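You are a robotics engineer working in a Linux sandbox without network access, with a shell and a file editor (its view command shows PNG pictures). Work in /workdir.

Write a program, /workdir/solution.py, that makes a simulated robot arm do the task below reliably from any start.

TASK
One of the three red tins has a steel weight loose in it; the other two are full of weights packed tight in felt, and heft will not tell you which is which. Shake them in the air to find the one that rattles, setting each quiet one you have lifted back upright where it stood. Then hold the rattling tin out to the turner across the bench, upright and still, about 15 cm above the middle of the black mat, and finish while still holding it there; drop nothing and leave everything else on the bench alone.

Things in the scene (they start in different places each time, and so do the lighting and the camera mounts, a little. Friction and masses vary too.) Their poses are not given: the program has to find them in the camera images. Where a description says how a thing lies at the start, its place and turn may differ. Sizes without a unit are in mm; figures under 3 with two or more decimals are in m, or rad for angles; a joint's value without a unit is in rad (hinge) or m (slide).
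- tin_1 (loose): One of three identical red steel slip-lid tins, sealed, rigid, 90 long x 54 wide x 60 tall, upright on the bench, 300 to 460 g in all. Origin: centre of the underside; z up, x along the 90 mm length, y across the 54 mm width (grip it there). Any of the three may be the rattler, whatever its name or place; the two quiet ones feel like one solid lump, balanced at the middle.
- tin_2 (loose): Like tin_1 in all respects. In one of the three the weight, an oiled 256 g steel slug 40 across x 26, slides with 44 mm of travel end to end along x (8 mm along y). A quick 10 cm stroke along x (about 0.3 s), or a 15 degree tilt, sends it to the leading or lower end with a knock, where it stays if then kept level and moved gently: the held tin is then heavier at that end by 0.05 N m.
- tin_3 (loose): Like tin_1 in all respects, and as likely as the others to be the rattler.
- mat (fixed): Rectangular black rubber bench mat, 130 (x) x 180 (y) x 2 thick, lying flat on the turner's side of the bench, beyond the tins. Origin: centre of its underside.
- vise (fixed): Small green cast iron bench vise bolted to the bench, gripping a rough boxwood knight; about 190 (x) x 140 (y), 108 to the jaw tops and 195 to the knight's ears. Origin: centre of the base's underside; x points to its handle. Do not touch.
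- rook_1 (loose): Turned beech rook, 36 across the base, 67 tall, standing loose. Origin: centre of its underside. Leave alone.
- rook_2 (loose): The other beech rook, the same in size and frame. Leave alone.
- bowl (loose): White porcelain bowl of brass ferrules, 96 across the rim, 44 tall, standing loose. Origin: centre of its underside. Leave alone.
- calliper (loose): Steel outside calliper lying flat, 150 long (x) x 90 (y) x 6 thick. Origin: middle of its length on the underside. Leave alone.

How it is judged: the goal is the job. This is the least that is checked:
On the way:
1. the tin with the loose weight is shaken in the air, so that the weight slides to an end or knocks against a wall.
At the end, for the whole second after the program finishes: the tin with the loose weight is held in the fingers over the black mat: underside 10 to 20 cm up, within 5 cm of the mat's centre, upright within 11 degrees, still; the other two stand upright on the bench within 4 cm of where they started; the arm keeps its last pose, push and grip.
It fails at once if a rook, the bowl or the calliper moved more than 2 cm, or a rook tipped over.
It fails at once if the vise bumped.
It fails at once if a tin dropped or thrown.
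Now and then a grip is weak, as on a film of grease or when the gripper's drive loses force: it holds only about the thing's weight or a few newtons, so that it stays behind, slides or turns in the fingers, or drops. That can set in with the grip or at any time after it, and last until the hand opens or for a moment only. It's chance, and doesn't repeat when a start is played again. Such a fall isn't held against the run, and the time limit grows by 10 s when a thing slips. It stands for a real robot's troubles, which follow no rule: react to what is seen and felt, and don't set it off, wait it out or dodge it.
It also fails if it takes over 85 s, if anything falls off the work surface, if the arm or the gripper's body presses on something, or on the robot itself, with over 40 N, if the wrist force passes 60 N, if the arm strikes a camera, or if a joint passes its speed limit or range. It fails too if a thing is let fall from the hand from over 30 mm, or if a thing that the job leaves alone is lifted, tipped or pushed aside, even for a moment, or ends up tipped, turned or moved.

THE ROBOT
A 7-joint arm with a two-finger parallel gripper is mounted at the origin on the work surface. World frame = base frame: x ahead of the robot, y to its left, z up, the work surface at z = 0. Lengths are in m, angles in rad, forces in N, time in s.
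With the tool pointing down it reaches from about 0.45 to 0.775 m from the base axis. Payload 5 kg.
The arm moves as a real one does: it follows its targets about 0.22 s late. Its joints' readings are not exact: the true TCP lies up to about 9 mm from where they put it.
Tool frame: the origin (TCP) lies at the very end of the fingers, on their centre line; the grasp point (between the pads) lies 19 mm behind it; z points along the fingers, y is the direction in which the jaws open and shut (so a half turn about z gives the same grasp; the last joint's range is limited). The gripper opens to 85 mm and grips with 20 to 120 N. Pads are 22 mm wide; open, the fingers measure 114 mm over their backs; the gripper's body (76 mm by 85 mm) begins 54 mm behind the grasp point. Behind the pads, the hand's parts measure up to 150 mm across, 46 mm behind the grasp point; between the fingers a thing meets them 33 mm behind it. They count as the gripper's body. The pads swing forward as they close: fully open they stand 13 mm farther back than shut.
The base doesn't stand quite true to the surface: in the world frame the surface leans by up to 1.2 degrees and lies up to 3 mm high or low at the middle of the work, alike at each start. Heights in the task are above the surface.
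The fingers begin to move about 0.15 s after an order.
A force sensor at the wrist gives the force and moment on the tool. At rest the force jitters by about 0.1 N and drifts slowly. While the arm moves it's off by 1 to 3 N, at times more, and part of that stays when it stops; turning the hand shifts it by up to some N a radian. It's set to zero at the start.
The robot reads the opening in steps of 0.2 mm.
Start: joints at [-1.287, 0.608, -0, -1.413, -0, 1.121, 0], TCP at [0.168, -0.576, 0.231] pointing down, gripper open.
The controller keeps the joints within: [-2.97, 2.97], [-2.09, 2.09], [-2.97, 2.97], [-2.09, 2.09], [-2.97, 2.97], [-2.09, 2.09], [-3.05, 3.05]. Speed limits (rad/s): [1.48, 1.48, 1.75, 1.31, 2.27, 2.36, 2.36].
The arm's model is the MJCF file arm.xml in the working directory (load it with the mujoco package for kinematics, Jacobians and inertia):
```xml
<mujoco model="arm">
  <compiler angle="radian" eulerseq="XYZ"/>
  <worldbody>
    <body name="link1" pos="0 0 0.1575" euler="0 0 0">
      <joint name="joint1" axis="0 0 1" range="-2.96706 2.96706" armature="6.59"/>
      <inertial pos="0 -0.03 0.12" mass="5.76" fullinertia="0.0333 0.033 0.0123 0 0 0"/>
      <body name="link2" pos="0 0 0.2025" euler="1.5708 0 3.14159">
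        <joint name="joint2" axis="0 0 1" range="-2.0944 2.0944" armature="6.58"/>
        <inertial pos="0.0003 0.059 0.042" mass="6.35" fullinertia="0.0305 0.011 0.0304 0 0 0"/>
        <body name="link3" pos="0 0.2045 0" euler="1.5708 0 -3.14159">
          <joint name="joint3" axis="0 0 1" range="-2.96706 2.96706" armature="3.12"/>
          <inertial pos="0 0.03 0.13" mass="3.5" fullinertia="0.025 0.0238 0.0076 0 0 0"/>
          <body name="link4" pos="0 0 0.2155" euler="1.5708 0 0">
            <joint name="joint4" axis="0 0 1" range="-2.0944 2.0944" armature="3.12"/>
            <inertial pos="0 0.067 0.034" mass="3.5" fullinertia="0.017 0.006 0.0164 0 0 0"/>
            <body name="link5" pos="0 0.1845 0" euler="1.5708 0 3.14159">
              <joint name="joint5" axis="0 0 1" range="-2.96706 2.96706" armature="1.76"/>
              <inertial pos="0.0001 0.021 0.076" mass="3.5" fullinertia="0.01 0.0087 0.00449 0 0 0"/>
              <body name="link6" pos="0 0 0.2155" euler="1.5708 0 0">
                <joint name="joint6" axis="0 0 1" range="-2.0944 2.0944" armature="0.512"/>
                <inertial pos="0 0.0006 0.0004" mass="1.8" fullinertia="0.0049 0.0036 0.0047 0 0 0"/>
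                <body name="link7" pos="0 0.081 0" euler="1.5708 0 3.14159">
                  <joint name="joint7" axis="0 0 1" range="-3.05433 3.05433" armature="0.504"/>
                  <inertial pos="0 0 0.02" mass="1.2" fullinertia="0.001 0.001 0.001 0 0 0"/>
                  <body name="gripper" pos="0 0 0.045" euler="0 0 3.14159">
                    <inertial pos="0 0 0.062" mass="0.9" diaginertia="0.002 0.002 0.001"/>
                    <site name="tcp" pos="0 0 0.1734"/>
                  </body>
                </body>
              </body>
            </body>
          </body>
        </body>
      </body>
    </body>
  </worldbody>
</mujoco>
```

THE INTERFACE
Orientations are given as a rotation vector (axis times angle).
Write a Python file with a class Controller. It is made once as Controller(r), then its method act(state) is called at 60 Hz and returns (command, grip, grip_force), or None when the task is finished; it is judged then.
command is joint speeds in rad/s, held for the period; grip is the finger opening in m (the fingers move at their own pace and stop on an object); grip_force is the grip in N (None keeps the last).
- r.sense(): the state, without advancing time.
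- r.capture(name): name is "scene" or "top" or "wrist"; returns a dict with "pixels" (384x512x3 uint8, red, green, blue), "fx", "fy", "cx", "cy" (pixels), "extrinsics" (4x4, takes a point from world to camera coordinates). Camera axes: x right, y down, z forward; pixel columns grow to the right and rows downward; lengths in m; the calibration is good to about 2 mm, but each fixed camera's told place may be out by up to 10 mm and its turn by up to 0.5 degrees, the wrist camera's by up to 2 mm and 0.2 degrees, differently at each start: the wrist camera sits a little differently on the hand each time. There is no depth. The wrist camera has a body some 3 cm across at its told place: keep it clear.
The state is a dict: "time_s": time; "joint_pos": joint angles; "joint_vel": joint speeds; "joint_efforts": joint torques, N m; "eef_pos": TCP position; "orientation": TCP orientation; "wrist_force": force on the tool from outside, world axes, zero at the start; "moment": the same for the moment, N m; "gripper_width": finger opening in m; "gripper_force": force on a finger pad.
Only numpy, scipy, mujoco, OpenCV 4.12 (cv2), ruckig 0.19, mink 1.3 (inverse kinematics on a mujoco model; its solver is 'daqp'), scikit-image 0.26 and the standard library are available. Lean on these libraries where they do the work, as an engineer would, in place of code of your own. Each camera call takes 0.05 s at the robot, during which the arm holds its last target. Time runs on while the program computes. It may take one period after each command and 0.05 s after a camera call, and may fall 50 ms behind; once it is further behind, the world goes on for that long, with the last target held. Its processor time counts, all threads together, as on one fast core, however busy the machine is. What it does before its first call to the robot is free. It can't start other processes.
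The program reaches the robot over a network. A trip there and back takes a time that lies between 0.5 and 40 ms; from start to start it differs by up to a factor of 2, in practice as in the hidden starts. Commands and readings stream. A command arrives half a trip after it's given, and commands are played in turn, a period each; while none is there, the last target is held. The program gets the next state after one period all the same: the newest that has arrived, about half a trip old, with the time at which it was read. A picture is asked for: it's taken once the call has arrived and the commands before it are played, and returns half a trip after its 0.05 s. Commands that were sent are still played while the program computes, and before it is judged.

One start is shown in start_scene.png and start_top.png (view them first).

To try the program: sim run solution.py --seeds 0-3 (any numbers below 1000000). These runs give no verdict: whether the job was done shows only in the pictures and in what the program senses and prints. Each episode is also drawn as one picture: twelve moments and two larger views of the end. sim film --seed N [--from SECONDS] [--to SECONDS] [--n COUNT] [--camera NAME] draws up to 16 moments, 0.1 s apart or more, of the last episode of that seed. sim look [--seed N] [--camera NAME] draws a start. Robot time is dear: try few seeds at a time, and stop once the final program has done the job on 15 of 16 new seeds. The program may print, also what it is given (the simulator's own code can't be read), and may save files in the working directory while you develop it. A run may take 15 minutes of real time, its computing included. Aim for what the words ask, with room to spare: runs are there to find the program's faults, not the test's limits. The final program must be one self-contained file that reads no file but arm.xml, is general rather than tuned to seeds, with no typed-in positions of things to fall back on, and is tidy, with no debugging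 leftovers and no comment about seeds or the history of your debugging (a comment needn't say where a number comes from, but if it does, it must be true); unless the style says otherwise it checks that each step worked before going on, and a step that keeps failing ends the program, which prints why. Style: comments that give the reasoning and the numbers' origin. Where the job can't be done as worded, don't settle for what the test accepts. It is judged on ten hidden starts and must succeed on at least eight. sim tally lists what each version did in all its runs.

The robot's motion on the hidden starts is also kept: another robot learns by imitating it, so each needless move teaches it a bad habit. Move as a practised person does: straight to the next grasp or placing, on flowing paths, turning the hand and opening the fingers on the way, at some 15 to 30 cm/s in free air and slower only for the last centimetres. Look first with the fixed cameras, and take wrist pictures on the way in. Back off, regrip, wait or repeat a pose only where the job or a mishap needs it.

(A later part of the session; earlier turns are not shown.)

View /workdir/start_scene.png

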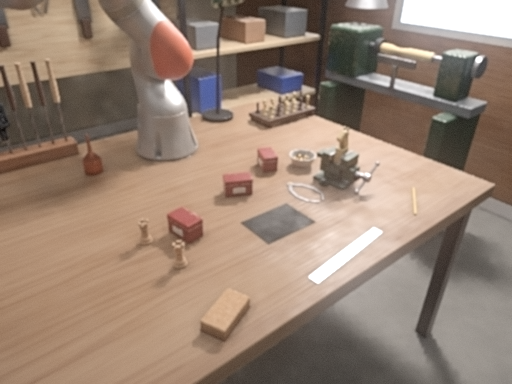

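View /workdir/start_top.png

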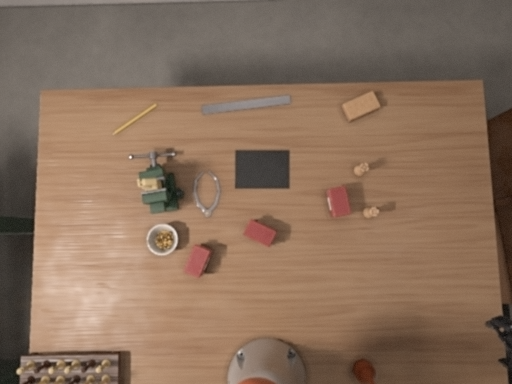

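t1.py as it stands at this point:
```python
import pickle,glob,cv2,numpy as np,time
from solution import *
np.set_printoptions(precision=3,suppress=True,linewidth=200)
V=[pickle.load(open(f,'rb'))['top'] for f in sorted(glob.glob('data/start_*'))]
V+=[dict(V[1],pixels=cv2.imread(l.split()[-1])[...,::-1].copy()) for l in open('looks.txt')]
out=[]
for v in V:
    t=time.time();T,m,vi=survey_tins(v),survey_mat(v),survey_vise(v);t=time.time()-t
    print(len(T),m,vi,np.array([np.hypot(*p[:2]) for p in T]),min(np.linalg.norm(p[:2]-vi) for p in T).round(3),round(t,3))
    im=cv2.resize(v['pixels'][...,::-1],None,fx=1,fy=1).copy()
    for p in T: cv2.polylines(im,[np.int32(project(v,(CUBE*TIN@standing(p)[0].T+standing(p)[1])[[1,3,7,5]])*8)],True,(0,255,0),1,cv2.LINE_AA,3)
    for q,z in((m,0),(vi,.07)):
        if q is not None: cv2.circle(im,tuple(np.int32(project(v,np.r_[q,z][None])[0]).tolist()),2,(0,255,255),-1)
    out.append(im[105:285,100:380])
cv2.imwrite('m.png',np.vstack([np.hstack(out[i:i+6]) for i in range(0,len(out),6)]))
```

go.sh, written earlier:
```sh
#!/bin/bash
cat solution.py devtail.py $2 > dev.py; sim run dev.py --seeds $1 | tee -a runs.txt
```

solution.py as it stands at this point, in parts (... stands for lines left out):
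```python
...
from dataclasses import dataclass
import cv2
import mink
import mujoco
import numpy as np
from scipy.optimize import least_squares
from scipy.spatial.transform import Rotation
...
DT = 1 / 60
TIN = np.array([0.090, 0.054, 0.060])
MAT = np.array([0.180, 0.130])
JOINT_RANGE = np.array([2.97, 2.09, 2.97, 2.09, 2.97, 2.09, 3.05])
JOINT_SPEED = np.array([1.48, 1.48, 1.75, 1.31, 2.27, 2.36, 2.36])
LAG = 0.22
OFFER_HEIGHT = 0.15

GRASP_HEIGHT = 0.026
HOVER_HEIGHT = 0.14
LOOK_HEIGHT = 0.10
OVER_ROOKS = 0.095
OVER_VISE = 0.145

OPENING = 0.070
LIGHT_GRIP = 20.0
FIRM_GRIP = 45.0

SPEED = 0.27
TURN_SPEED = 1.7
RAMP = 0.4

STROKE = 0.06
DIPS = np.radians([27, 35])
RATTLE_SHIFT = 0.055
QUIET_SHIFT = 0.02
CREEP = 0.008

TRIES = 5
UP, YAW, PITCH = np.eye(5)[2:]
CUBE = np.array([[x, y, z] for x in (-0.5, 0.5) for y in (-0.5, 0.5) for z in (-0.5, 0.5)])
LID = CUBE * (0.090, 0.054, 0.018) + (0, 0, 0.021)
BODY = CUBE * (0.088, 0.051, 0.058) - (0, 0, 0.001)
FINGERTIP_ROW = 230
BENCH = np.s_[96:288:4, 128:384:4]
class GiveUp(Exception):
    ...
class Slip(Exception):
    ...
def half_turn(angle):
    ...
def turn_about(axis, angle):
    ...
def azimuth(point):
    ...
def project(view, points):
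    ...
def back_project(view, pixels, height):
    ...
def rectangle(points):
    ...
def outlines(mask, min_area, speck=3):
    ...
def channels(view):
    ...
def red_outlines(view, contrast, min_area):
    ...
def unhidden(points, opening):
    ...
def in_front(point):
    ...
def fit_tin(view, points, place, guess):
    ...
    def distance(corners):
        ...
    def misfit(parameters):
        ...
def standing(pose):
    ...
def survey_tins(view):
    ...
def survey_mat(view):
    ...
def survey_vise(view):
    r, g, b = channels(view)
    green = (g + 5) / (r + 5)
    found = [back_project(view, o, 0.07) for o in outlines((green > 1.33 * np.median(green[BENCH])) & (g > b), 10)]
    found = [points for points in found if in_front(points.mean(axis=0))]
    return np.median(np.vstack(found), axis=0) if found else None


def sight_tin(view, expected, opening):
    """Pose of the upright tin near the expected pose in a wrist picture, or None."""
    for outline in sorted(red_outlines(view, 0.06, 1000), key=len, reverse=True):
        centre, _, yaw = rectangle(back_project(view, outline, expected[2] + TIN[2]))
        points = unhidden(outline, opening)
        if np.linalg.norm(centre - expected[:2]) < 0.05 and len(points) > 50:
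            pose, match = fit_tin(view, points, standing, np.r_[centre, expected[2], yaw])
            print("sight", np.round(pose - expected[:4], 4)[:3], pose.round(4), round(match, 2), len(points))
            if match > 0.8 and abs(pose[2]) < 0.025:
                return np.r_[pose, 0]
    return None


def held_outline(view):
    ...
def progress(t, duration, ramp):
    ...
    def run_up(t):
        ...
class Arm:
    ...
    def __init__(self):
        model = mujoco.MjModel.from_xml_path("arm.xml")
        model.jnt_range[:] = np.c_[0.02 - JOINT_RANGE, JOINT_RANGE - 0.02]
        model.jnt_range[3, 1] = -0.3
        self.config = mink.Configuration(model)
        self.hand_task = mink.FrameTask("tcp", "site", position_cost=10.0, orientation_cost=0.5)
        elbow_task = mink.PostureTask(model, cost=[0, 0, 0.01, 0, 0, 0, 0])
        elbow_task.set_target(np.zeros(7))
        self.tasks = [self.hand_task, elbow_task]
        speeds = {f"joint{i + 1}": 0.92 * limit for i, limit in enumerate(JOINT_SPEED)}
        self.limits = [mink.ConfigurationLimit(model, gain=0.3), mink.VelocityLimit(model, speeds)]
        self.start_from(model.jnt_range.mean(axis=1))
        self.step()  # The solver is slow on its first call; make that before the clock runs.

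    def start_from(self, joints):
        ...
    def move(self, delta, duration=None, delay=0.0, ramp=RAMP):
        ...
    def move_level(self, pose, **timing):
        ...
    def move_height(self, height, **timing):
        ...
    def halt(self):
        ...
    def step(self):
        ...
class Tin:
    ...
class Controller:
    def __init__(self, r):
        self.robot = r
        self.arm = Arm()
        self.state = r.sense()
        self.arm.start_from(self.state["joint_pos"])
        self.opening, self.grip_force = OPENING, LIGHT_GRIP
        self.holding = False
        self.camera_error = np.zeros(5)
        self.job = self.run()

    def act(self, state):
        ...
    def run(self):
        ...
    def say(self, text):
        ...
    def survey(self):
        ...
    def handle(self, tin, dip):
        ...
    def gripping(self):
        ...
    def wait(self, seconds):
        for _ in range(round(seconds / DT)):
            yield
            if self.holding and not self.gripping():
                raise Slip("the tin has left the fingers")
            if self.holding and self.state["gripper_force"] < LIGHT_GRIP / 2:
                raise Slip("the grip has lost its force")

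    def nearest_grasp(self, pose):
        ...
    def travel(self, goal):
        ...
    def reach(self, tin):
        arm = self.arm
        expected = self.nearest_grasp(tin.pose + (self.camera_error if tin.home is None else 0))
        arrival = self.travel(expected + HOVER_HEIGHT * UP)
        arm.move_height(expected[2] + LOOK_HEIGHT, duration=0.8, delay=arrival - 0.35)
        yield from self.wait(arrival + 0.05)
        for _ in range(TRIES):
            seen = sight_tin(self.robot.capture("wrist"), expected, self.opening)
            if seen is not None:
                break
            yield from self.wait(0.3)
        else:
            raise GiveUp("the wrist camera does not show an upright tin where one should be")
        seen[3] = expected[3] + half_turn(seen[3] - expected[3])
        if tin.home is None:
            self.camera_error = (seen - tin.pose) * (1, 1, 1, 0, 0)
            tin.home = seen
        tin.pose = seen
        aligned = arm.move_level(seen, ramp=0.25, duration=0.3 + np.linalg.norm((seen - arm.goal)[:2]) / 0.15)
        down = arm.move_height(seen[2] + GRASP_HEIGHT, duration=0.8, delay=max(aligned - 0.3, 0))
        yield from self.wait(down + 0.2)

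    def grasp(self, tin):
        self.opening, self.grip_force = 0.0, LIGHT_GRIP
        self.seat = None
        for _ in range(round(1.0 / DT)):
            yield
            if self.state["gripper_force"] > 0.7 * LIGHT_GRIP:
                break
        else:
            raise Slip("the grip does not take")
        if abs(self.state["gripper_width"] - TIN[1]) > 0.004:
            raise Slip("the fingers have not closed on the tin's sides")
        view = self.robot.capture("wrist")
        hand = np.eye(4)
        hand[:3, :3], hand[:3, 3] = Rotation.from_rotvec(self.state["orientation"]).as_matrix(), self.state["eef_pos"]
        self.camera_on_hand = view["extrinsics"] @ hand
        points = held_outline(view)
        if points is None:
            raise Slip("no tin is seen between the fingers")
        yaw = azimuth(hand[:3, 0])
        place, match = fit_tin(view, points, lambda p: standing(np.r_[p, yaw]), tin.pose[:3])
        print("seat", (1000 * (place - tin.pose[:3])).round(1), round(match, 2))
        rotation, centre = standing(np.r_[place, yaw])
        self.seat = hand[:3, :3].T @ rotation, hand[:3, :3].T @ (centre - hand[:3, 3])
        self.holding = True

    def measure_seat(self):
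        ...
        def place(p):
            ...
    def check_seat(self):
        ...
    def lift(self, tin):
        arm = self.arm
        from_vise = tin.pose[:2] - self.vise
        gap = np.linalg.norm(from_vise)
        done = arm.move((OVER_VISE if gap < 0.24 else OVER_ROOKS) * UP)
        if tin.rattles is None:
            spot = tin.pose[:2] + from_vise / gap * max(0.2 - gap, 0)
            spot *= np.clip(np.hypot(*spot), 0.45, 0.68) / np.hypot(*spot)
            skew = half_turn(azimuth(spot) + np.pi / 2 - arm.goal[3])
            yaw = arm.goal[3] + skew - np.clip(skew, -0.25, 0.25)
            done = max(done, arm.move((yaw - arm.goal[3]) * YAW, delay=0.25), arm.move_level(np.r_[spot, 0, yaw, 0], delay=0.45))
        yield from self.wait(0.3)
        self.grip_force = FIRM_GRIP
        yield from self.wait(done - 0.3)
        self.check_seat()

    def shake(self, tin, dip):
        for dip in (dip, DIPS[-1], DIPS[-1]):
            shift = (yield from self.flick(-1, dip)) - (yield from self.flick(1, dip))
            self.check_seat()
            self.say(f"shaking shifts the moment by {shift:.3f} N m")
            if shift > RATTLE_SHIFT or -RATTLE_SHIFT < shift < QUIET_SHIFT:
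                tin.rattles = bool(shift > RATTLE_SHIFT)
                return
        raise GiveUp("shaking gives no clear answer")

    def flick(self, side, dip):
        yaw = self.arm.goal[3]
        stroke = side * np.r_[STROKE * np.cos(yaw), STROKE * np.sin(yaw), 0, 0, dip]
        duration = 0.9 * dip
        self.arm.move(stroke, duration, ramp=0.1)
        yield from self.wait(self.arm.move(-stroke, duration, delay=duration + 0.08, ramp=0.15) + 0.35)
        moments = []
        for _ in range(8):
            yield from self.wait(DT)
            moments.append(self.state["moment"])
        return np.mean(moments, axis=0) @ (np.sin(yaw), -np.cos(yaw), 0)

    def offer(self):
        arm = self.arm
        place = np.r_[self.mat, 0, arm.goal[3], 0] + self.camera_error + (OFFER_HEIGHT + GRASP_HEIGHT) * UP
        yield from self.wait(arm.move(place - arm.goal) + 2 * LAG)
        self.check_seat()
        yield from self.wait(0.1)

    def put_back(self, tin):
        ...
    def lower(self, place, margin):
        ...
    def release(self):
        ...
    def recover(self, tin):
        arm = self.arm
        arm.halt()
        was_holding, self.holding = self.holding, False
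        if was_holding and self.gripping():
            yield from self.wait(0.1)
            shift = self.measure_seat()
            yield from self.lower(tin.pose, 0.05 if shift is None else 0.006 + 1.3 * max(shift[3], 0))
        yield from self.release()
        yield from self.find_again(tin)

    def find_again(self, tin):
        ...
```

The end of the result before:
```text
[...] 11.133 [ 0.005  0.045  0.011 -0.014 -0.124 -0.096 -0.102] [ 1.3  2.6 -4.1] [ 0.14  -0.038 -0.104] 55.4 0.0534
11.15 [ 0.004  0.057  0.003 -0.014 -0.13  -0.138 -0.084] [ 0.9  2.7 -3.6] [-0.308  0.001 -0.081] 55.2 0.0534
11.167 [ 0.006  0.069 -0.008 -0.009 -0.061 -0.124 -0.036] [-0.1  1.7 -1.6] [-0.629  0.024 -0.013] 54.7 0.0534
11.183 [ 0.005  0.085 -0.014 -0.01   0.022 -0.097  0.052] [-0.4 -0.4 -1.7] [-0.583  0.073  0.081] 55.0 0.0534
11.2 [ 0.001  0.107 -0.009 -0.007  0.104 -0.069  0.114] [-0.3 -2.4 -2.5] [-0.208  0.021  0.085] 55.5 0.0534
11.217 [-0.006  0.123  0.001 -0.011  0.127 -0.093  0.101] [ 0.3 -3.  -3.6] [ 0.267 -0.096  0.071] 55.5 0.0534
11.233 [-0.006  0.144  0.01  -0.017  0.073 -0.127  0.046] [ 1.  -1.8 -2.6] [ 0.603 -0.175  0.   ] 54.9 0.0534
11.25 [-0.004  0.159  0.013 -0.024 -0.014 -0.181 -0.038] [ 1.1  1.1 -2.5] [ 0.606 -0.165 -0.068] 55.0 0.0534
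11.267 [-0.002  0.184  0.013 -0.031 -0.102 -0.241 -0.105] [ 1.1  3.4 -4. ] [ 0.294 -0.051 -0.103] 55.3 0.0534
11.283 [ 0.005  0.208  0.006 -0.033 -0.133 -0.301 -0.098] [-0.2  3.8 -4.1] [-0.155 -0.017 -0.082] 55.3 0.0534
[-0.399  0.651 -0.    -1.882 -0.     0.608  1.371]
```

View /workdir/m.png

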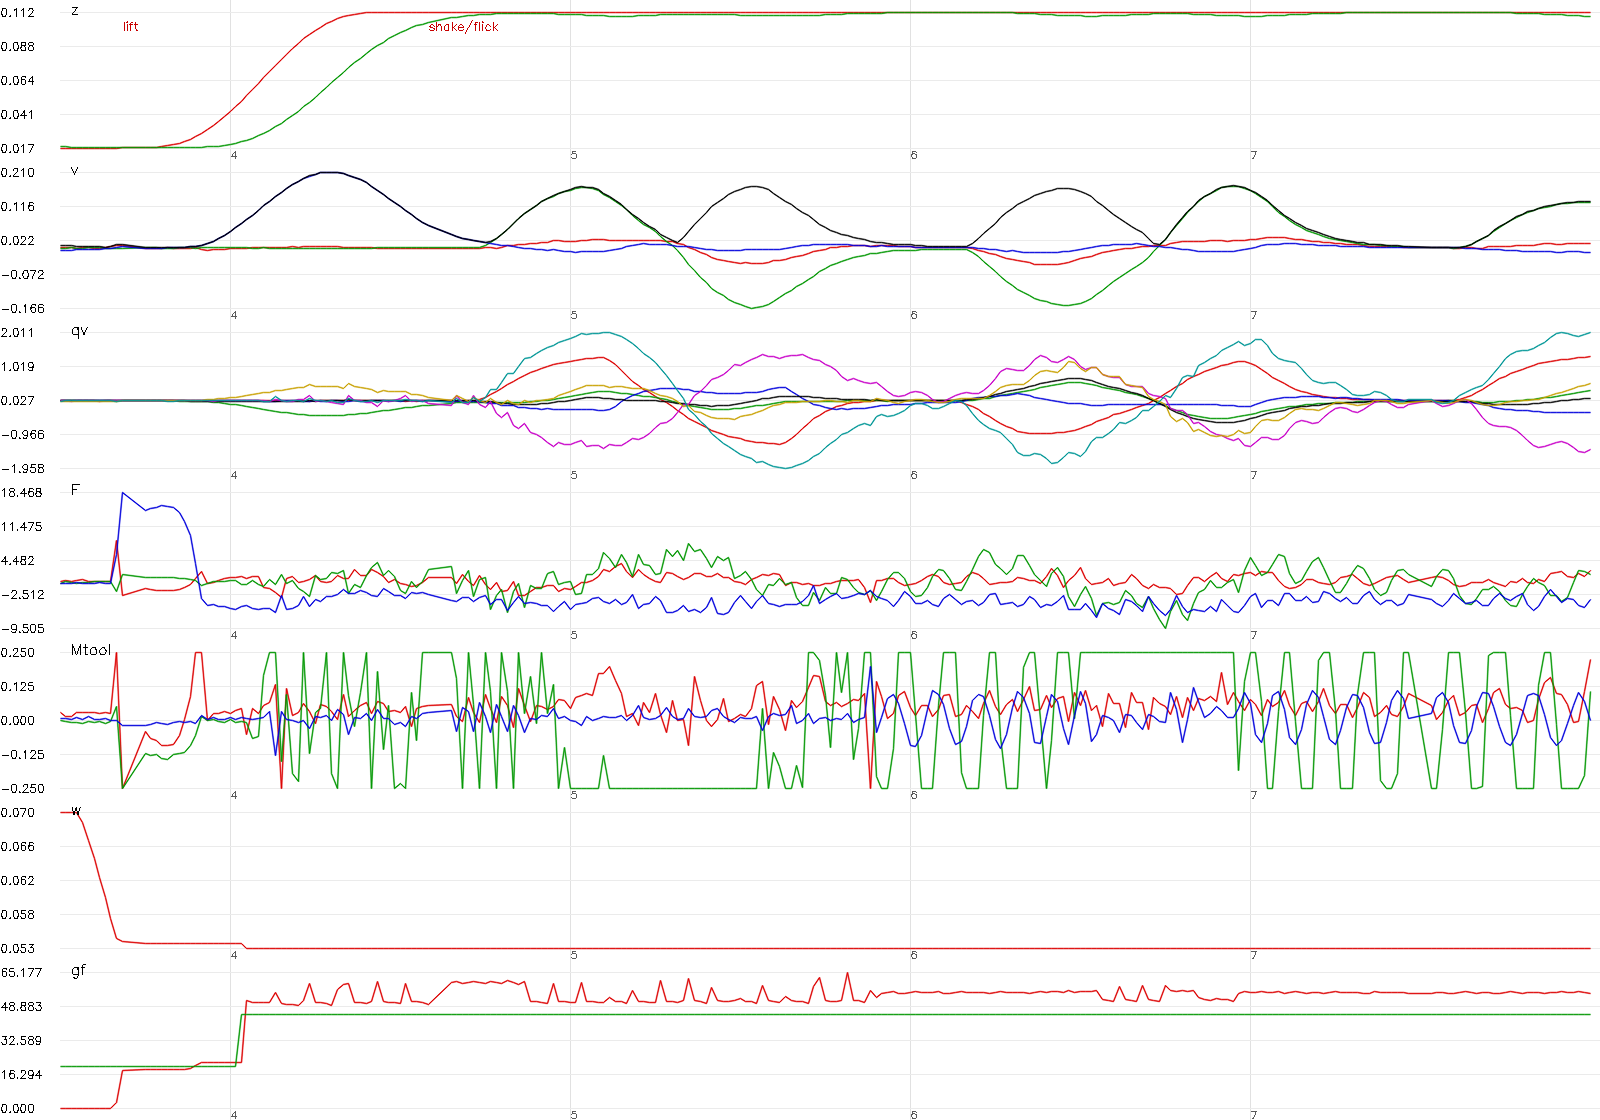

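```bash
cd /workdir; python - <<'E'
s=open('solution.py').read()
def rep(a,b):
    global s
    assert a in s,a
    s=s.replace(a,b)
a=s.index("    green = (g + 5)"); b=s.index("def sight_tin")
s=s[:a]+'''    green = cv2.blur((2 * g - r - b) / (r + g + b + 30), (25, 25))
    rows, columns = np.nonzero(green[::3, ::3] > np.median(green[BENCH]) + 0.03)
    points = back_project(view, 3 * np.c_[columns, rows], 0.07)
    found = [(green[3 * row, 3 * column], *point) for row, column, point in zip(rows, columns, points) if in_front(point)]
    return np.array(max(found)[1:]) if found else None


'''+s[b:]
rep("LIGHT_GRIP = 20.0\nFIRM_GRIP = 45.0","GRIP = 25.0\nRESCUE_GRIP = 60.0")
rep("0.7 * LIGHT_GRIP","0.7 * GRIP"); rep("LIGHT_GRIP / 2","0.4 * GRIP"); s=s.replace("LIGHT_GRIP","GRIP")
rep("""        yield from self.wait(0.3)
        self.grip_force = FIRM_GRIP
        yield from self.wait(done - 0.3)
""","        yield from self.wait(done)\n")
rep("GRASP_HEIGHT = 0.026","GRASP_HEIGHT = 0.028")
rep("RATTLE_SHIFT = 0.055\nQUIET_SHIFT = 0.02","RATTLE_SHIFT = 0.07\nQUIET_SHIFT = 0.045")
rep("-RATTLE_SHIFT < shift < QUIET_SHIFT","abs(shift) < QUIET_SHIFT")
rep("0.92 * limit","0.85 * limit"); rep("0.9 * dip","0.95 * dip")
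rep("""        return np.mean(moments, axis=0) @ (np.sin(yaw), -np.cos(yaw), 0)""","""        moments = np.array(moments) @ (np.sin(yaw), -np.cos(yaw), 0)
        if moments.std() > 0.03:
            raise Slip("the tin does not sit still in the fingers")
        return moments.mean()""")
rep("""            yield from self.wait(0.1)
            shift""","""            self.grip_force = RESCUE_GRIP
            yield from self.wait(0.1)
            shift""")
open('solution.py','w').write(s)
E
python t1.py | cut -c1-80 | paste - - ; ./go.sh 5-16 | grep -v "^    \(seat\|sight\|held\)"
```

```text
3 [0.653 0.039] [0.525 0.34 ] [0.441 0.545 0.626] 0.202 0.127	3 [ 0.649 -0.03 ] [0.678 0.317] [0.514 0.486 0.608] 0.282 0.101
3 [ 0.611 -0.048] [0.624 0.261] [0.452 0.462 0.595] 0.21 0.082	3 [ 0.659 -0.076] [0.599 0.391] [0.488 0.538 0.573] 0.272 0.082
3 [0.628 0.009] [0.572 0.395] [0.455 0.491 0.69 ] 0.513 0.088	3 [0.643 0.012] [0.693 0.211] [0.42  0.473 0.572] 0.322 0.103
3 [ 0.644 -0.046] [0.514 0.295] [0.475 0.48  0.584] 0.193 0.099	3 [ 0.616 -0.125] [0.621 0.318] [0.423 0.574 0.578] 0.238 0.081
3 [ 0.627 -0.131] [0.532 0.381] [0.457 0.438 0.545] 0.31 0.089	3 [0.666 0.023] [0.683 0.266] [0.443 0.491 0.603] 0.247 0.09
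3 [ 0.658 -0.046] [0.521 0.385] [0.437 0.559 0.519] 0.242 0.077	3 [ 0.622 -0.072] [0.528 0.421] [0.443 0.493 0.49 ] 0.271 0.087
3 [0.659 0.007] [0.523 0.378] [0.45  0.696 0.584] 0.486 0.075	3 [ 0.653 -0.02 ] [0.567 0.243] [0.562 0.57  0.67 ] 0.269 0.073
3 [ 0.617 -0.004] [0.473 0.765] [0.579 0.456 0.609] 0.733 0.084	3 [ 0.668 -0.099] [0.568 0.315] [0.649 0.588 0.622] 0.304 0.085
3 [ 0.651 -0.097] [0.65  0.299] [0.561 0.62  0.551] 0.172 0.078	3 [ 0.641 -0.12 ] [0.578 0.406] [0.509 0.62  0.569] 0.414 0.091
3 [ 0.626 -0.139] [0.473 0.765] [0.576 0.581 0.712] 0.72 0.092	3 [0.667 0.016] [0.632 0.317] [0.499 0.518 0.589] 0.229 0.081
3 [ 0.642 -0.093] [0.668 0.216] [0.421 0.523 0.561] 0.181 0.089	3 [ 0.668 -0.117] [0.678 0.281] [0.561 0.571 0.611] 0.25 0.109
3 [ 0.648 -0.093] [0.641 0.344] [0.544 0.573 0.542] 0.241 0.082	3 [0.656 0.017] [0.54  0.297] [0.445 0.504 0.593] 0.27 0.106
3 [ 0.658 -0.059] [0.577 0.388] [0.468 0.549 0.646] 0.275 0.098	3 [ 0.622 -0.14 ] [0.532 0.423] [0.441 0.533 0.499] 0.357 0.069
3 [ 0.646 -0.105] [0.64  0.243] [0.442 0.604 0.631] 0.25 0.08	3 [0.656 0.001] [0.632 0.371] [0.467 0.521 0.585] 0.318 0.098
3 [ 0.637 -0.133] [0.659 0.244] [0.503 0.505 0.595] 0.26 0.071	3 [ 0.639 -0.133] [0.64  0.216] [0.433 0.569 0.516] 0.23 0.095
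3 [ 0.669 -0.118] [0.595 0.316] [0.569 0.669 0.553] 0.327 0.112	3 [ 0.673 -0.038] [0.668 0.235] [0.493 0.59  0.475] 0.227 0.076
3 [ 0.66  -0.033] [0.576 0.297] [0.505 0.567 0.685] 0.253 0.112	3 [ 0.635 -0.049] [0.532 0.378] [0.452 0.593 0.487] 0.382 0.124
3 [ 0.676 -0.095] [0.613 0.325] [0.55  0.656 0.547] 0.234 0.095	3 [ 0.649 -0.099] [0.549 0.324] [0.492 0.629 0.444] 0.273 0.083
3 [ 0.635 -0.094] [0.604 0.279] [0.511 0.512 0.514] 0.156 0.095	3 [ 0.658 -0.078] [0.482 0.757] [0.467 0.639 0.754] 0.846 0.092
3 [ 0.65 -0.06] [0.614 0.362] [0.575 0.584 0.521] 0.23 0.083	3 [ 0.653 -0.013] [0.568 0.397] [0.424 0.499 0.607] 0.222 0.072
3 [ 0.651 -0.12 ] [0.55  0.388] [0.527 0.548 0.606] 0.236 0.085	3 [ 0.621 -0.025] [0.658 0.216] [0.433 0.486 0.643] 0.207 0.109
3 [ 0.641 -0.065] [0.568 0.37 ] [0.459 0.528 0.455] 0.242 0.074	3 [ 0.678 -0.021] [0.578 0.416] [0.585 0.623 0.632] 0.267 0.088
3 [ 0.64  -0.078] [0.612 0.216] [0.421 0.509 0.515] 0.254 0.088	3 [ 0.629 -0.039] [0.667 0.189] [0.43  0.599 0.456] 0.114 0.08
3 [ 0.633 -0.066] [0.623 0.325] [0.442 0.574 0.703] 0.447 0.084	3 [ 0.644 -0.019] [0.473 0.765] [0.542 0.57  0.619] 0.625 0.086
seed 5: ran (29.07 s)
  peaks (forces smoothed over 0.04 s; joint_speed as a share of its limit): {'wrist_N': 30.6, 'joint_speed': 0.82}
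  printed:
    LOG data/run_226998964_138.pkl
    7.6 s: shaking shifts the moment by 0.005 N m.
    touch True 0.5
    15.9 s: shaking shifts the moment by 0.010 N m.
    touch True 0.5
    25.5 s: shaking shifts the moment by 0.109 N m.
    27.8 s: holding the rattling tin over the mat.
seed 6: ran (30.26 s, 0.05 s of it while the program computed)
  peaks (forces smoothed over 0.04 s; joint_speed as a share of its limit): {'wrist_N': 29.96, 'joint_speed': 0.84}
  printed:
    LOG data/run_226999299_40.pkl
    8.0 s: shaking shifts the moment by 0.011 N m.
    touch True 0.4
    17.9 s: shaking shifts the moment by 0.002 N m.
    touch True 0.3
    27.1 s: shaking shifts the moment by 0.119 N m.
    29.0 s: holding the rattling tin over the mat.
seed 7: ran (29.79 s)
  peaks (forces smoothed over 0.04 s; joint_speed as a share of its limit): {'wrist_N': 34.41, 'joint_speed': 0.82}
  printed:
    LOG data/run_226999410_133.pkl
    8.0 s: shaking shifts the moment by 0.008 N m.
    touch True 0.5
    16.9 s: shaking shifts the moment by 0.006 N m.
    touch True 0.4
    26.6 s: shaking shifts the moment by 0.122 N m.
    28.5 s: holding the rattling tin over the mat.
seed 8: ran (11.09 s)
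  peaks (forces smoothed over 0.04 s; joint_speed as a share of its limit): {'wrist_N': 16.44, 'joint_speed': 0.82}
  printed:
    LOG data/run_226999262_223.pkl
    7.8 s: shaking shifts the moment by 0.121 N m.
    9.8 s: holding the rattling tin over the mat.
seed 9: ran (28.67 s)
  peaks (forces smoothed over 0.04 s; joint_speed as a share of its limit): {'wrist_N': 35.53, 'joint_speed': 0.81}
  printed:
    LOG data/run_227031704_142.pkl
    7.7 s: shaking shifts the moment by 0.012 N m.
    touch True 0.3
    16.4 s: shaking shifts the moment by 0.008 N m.
    touch True 0.3
    25.5 s: shaking shifts the moment by 0.119 N m.
    27.4 s: holding the rattling tin over the mat.
seed 10: ran (41.43 s)
  peaks (forces smoothed over 0.04 s; joint_speed as a share of its limit): {'wrist_N': 27.97, 'joint_speed': 0.82}
  printed:
    LOG data/run_227065649_253.pkl
    4.2 s: the grip has lost its force.
    again [ 0.49709894 -0.26736438] [0.09726132 0.05846542]
    8.0 s: the grip has lost its force.
    again [ 0.49628915 -0.26688522] [0.09679487 0.05839967]
    19.0 s: shaking shifts the moment by 0.017 N m.
    touch True 0.6
    28.5 s: shaking shifts the moment by 0.020 N m.
    touch True 0.2
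    37.8 s: shaking shifts the moment by 0.122 N m.
    40.1 s: holding the rattling tin over the mat.
seed 11: ran (10.77 s)
  peaks (forces smoothed over 0.04 s; joint_speed as a share of its limit): {'wrist_N': 13.98, 'joint_speed': 0.8}
  printed:
    LOG data/run_227073335_111.pkl
    7.2 s: shaking shifts the moment by 0.123 N m.
    9.5 s: holding the rattling tin over the mat.
seed 12: ran (11.39 s)
  peaks (forces smoothed over 0.04 s; joint_speed as a share of its limit): {'wrist_N': 8.87, 'joint_speed': 0.73}
  printed:
    LOG data/run_227073763_136.pkl
    8.7 s: shaking shifts the moment by 0.130 N m.
    10.1 s: holding the rattling tin over the mat.
seed 13: ran (64.93 s)
  peaks (forces smoothed over 0.04 s; joint_speed as a share of its limit): {'wrist_N': 41.5, 'joint_speed': 0.82}
  printed:
    LOG data/run_227101459_41.pkl
    8.1 s: shaking shifts the moment by 0.006 N m.
    touch True 0.2
    14.7 s: the tin has shifted in the fingers.
    again [ 0.54120477 -0.12643866] [0.09590604 0.05813905]
    27.1 s: the tin has shifted in the fingers.
    again [ 0.5399118 -0.128914 ] [0.09620527 0.05837727]
    39.6 s: the tin has shifted in the fingers.
    again [ 0.53868378 -0.13131912] [0.09636846 0.05861025]
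    52.1 s: the tin has shifted in the fingers.
    again [ 0.53703674 -0.13377457] [0.09583471 0.05862601]
    Giving up: the wrist camera does not show an upright tin where one should be.
seed 14: ran (19.54 s)
  peaks (forces smoothed over 0.04 s; joint_speed as a share of its limit): {'wrist_N': 24.3, 'joint_speed': 0.78}
  printed:
    LOG data/run_227100844_233.pkl
    7.8 s: shaking shifts the moment by 0.011 N m.
    touch True 0.2
    16.8 s: shaking shifts the moment by 0.123 N m.
    18.2 s: holding the rattling tin over the mat.
seed 15: ran (26.37 s, 0.05 s of it while the program computed)
  peaks (forces smoothed over 0.04 s; joint_speed as a share of its limit): {'wrist_N': 15.65, 'joint_speed': 0.79}
  printed:
    LOG data/run_227103650_225.pkl
    7.7 s: shaking shifts the moment by 0.124 N m.
    9.9 s: the tin has shifted in the fingers.
    again [ 0.46613394 -0.2853869 ] [0.0976887  0.05813549]
    25.1 s: holding the rattling tin over the mat.
seed 16: ran (19.71 s)
  peaks (forces smoothed over 0.04 s; joint_speed as a share of its limit): {'wrist_N': 29.52, 'joint_speed': 0.81}
  printed:
    LOG data/run_227143355_26.pkl
    7.2 s: shaking shifts the moment by 0.000 N m.
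    touch True 0.5
    16.6 s: shaking shifts the moment by 0.118 N m.
    18.4 s: holding the rattling tin over the mat.
seed 5 drawn, picture: /workdir/pics/film_36_5.png
seed 6 drawn, picture: /workdir/pics/film_36_6.png
seed 7 drawn, picture: /workdir/pics/film_36_7.png
seed 8 drawn, picture: /workdir/pics/film_36_8.png
seed 9 drawn, picture: /workdir/pics/film_36_9.png
seed 10 drawn, picture: /workdir/pics/film_36_10.png
seed 11 drawn, picture: /workdir/pics/film_36_11.png
seed 12 drawn, picture: /workdir/pics/film_36_12.png
seed 13 drawn, picture: /workdir/pics/film_36_13.png
seed 14 drawn, picture: /workdir/pics/film_36_14.png
seed 15 drawn, picture: /workdir/pics/film_36_15.png
seed 16 drawn, picture: /workdir/pics/film_36_16.png
12 run
```

```bash
cd /workdir; awk '/^seed 13: ran/,/^seed 14/' runs.txt; awk '/^seed 15: ran/,/^seed 16/' runs.txt;awk '/^seed 10: ran/,/^seed 11/' runs.txt | head -14; python show.py 10 2 13 m1.png; python show.py 15 9 18; cp m2.png m3.png; python show.py 13 11 65
```

View /workdir/m2.png

View /workdir/m3.png

View /workdir/m1.png

```text
seed 13: ran (64.93 s)
  peaks (forces smoothed over 0.04 s; joint_speed as a share of its limit): {'wrist_N': 41.5, 'joint_speed': 0.82}
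  printed:
    LOG data/run_227101459_41.pkl
    sight [-0.0036 -0.0083 -0.0077] [ 0.4092 -0.1298 -0.0077  3.098 ] 1.0 168
    seat [ 1.9 -1.2  3.3] 0.95
    held [-0.1  0.1  1.3  1. ] [-0.6  0.1  0.5] 2.0 0.98 133
    held [-0.   0.2  1.1  0.8] [-0.5  0.2  0.4] 1.7 0.98 135
    8.1 s: shaking shifts the moment by 0.006 N m.
    touch True 0.2
    sight [0.0004 0.0011 0.0041] [ 0.5442 -0.1238 -0.0036  2.7115] 1.0 182
    seat [ 0.4 -1.3  2.2] 0.93
    held [  5.3   3.6 -49.8   0.8] [  4.9   3.6 -50.4] -49.2 0.3 171
    14.7 s: the tin has shifted in the fingers.
    held [  7.7   3.9 -54.9  -3.4] [  9.4   3.9 -52.2] -52.3 0.48 184
    again [ 0.54120477 -0.12643866] [0.09590604 0.05813905]
    sight [ 0.0012  0.0005 -0.0007] [ 0.5424 -0.126  -0.0043  2.7088] 0.97 171
    seat [ 1.2 -1.7  2.8] 0.95
    held [  4.2   3.6 -50.4   1.2] [  3.5   3.6 -51.3] -49.5 0.18 169
    27.1 s: the tin has shifted in the fingers.
    held [  6.7   4.  -56.2  -3. ] [  8.2   4.  -53.9] -53.9 0.44 180
    again [ 0.5399118 -0.128914 ] [0.09620527 0.05837727]
    sight [ 0.0014  0.0004 -0.0001] [ 0.5413 -0.1285 -0.0045  2.7073] 1.0 172
    seat [ 1.  -1.6  2.9] 0.93
    held [  5.    3.7 -50.6   0.8] [  4.6   3.7 -51.2] -50.0 0.31 169
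    39.6 s: the tin has shifted in the fingers.
    held [  7.    3.9 -55.3  -2. ] [  8.    3.9 -53.6] -53.7 0.37 179
    again [ 0.53868378 -0.13131912] [0.09636846 0.05861025]
    sight [ 0.0011  0.0004 -0.0005] [ 0.5398 -0.1309 -0.0049  2.7041] 1.0 172
    seat [ 1.3 -1.7  3.3] 0.92
    held [  4.4   3.7 -51.8   1.8] [  3.5   3.7 -53.2] -50.4 0.28 174
    52.1 s: the tin has shifted in the fingers.
    held [  6.4   3.9 -54.2  -1.6] [  7.2   3.9 -52.9] -53.0 0.37 176
    again [ 0.53703674 -0.13377457] [0.09583471 0.05862601]
    sight [0.0008 0.0006 0.0063] [ 5.3780e-01 -1.3320e-01  1.4000e-03  2.7381e+00] 0.59 229
    sight [0.0012 0.0009 0.0028] [ 5.3820e-01 -1.3280e-01 -2.1000e-03  2.7119e+00] 0.66 224
    sight [0.0003 0.0014 0.0019] [ 0.5374 -0.1324 -0.003   2.7104] 0.66 223
    sight [0.0001 0.0015 0.0017] [ 0.5372 -0.1322 -0.0032  2.7099] 0.67 221
    sight [0.0002 0.0015 0.0017] [ 0.5372 -0.1323 -0.0033  2.7099] 0.69 221
    Giving up: the wrist camera does not show an upright tin where one should be.
seed 14: ran (19.54 s)
seed 15: ran (26.37 s, 0.05 s of it while the program computed)
  peaks (forces smoothed over 0.04 s; joint_speed as a share of its limit): {'wrist_N': 15.65, 'joint_speed': 0.79}
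  printed:
    LOG data/run_227103650_225.pkl
    sight [ 0.0055 -0.0047 -0.0063] [ 0.4685 -0.2855 -0.0063  3.0721] 1.0 171
    seat [1.  1.3 2.4] 0.91
    held [-0.6  0.1  1.7  1.6] [-1.5  0.1  0.4] 2.9 1.0 129
    held [-0.2  0.   1.8  1.9] [-1.2  0.   0.3] 3.2 0.98 130
    7.7 s: shaking shifts the moment by 0.124 N m.
    held [  6.5 -15.8 -38.7  -0.3] [  6.6 -15.8 -38.5] -38.5 0.46 161
    9.9 s: the tin has shifted in the fingers.
    held [  4.   -9.8 -23.    1.3] [  3.4  -9.8 -23.9] -22.0 0.42 204
    again [ 0.46613394 -0.2853869 ] [0.0976887  0.05813549]
    sight [ 0.0005  0.0007 -0.0026] [ 0.4666 -0.2847 -0.0088  3.0725] 0.96 171
    seat [3.2 1.2 4.9] 0.97
    held [-0.5 -0.   0.8  1.1] [-1. -0.  0.] 1.7 0.97 134
    held [ 0.6 -0.5  0.1  2. ] [-0.5 -0.5 -1.4] 1.7 0.97 136
    25.1 s: holding the rattling tin over the mat.
seed 16: ran (19.71 s)
seed 10: ran (41.43 s)
  peaks (forces smoothed over 0.04 s; joint_speed as a share of its limit): {'wrist_N': 27.97, 'joint_speed': 0.82}
  printed:
    LOG data/run_227065649_253.pkl
    sight [ 0.0061 -0.003  -0.0098] [ 0.4983 -0.2676 -0.0098  2.0259] 0.99 167
    seat [ 1.1 -0.5  2.9] 0.97
    4.2 s: the grip has lost its force.
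    held [-0.8 -0.3 58.3  0.3] [-1.  -0.3 58.1] 58.6 0.97 122
    again [ 0.49709894 -0.26736438] [0.09726132 0.05846542]
    sight [ 0.0007  0.0004 -0.0002] [ 0.4978 -0.2669 -0.0099  2.0036] 0.96 171
    seat [ 1.2 -0.9  3. ] 0.97
    8.0 s: the grip has lost its force.
    held [-0.3  0.1  6.2  1.2] [-0.9  0.1  5.3] 7.2 0.99 129
    again [ 0.49628915 -0.26688522] [0.09679487 0.05839967]
```

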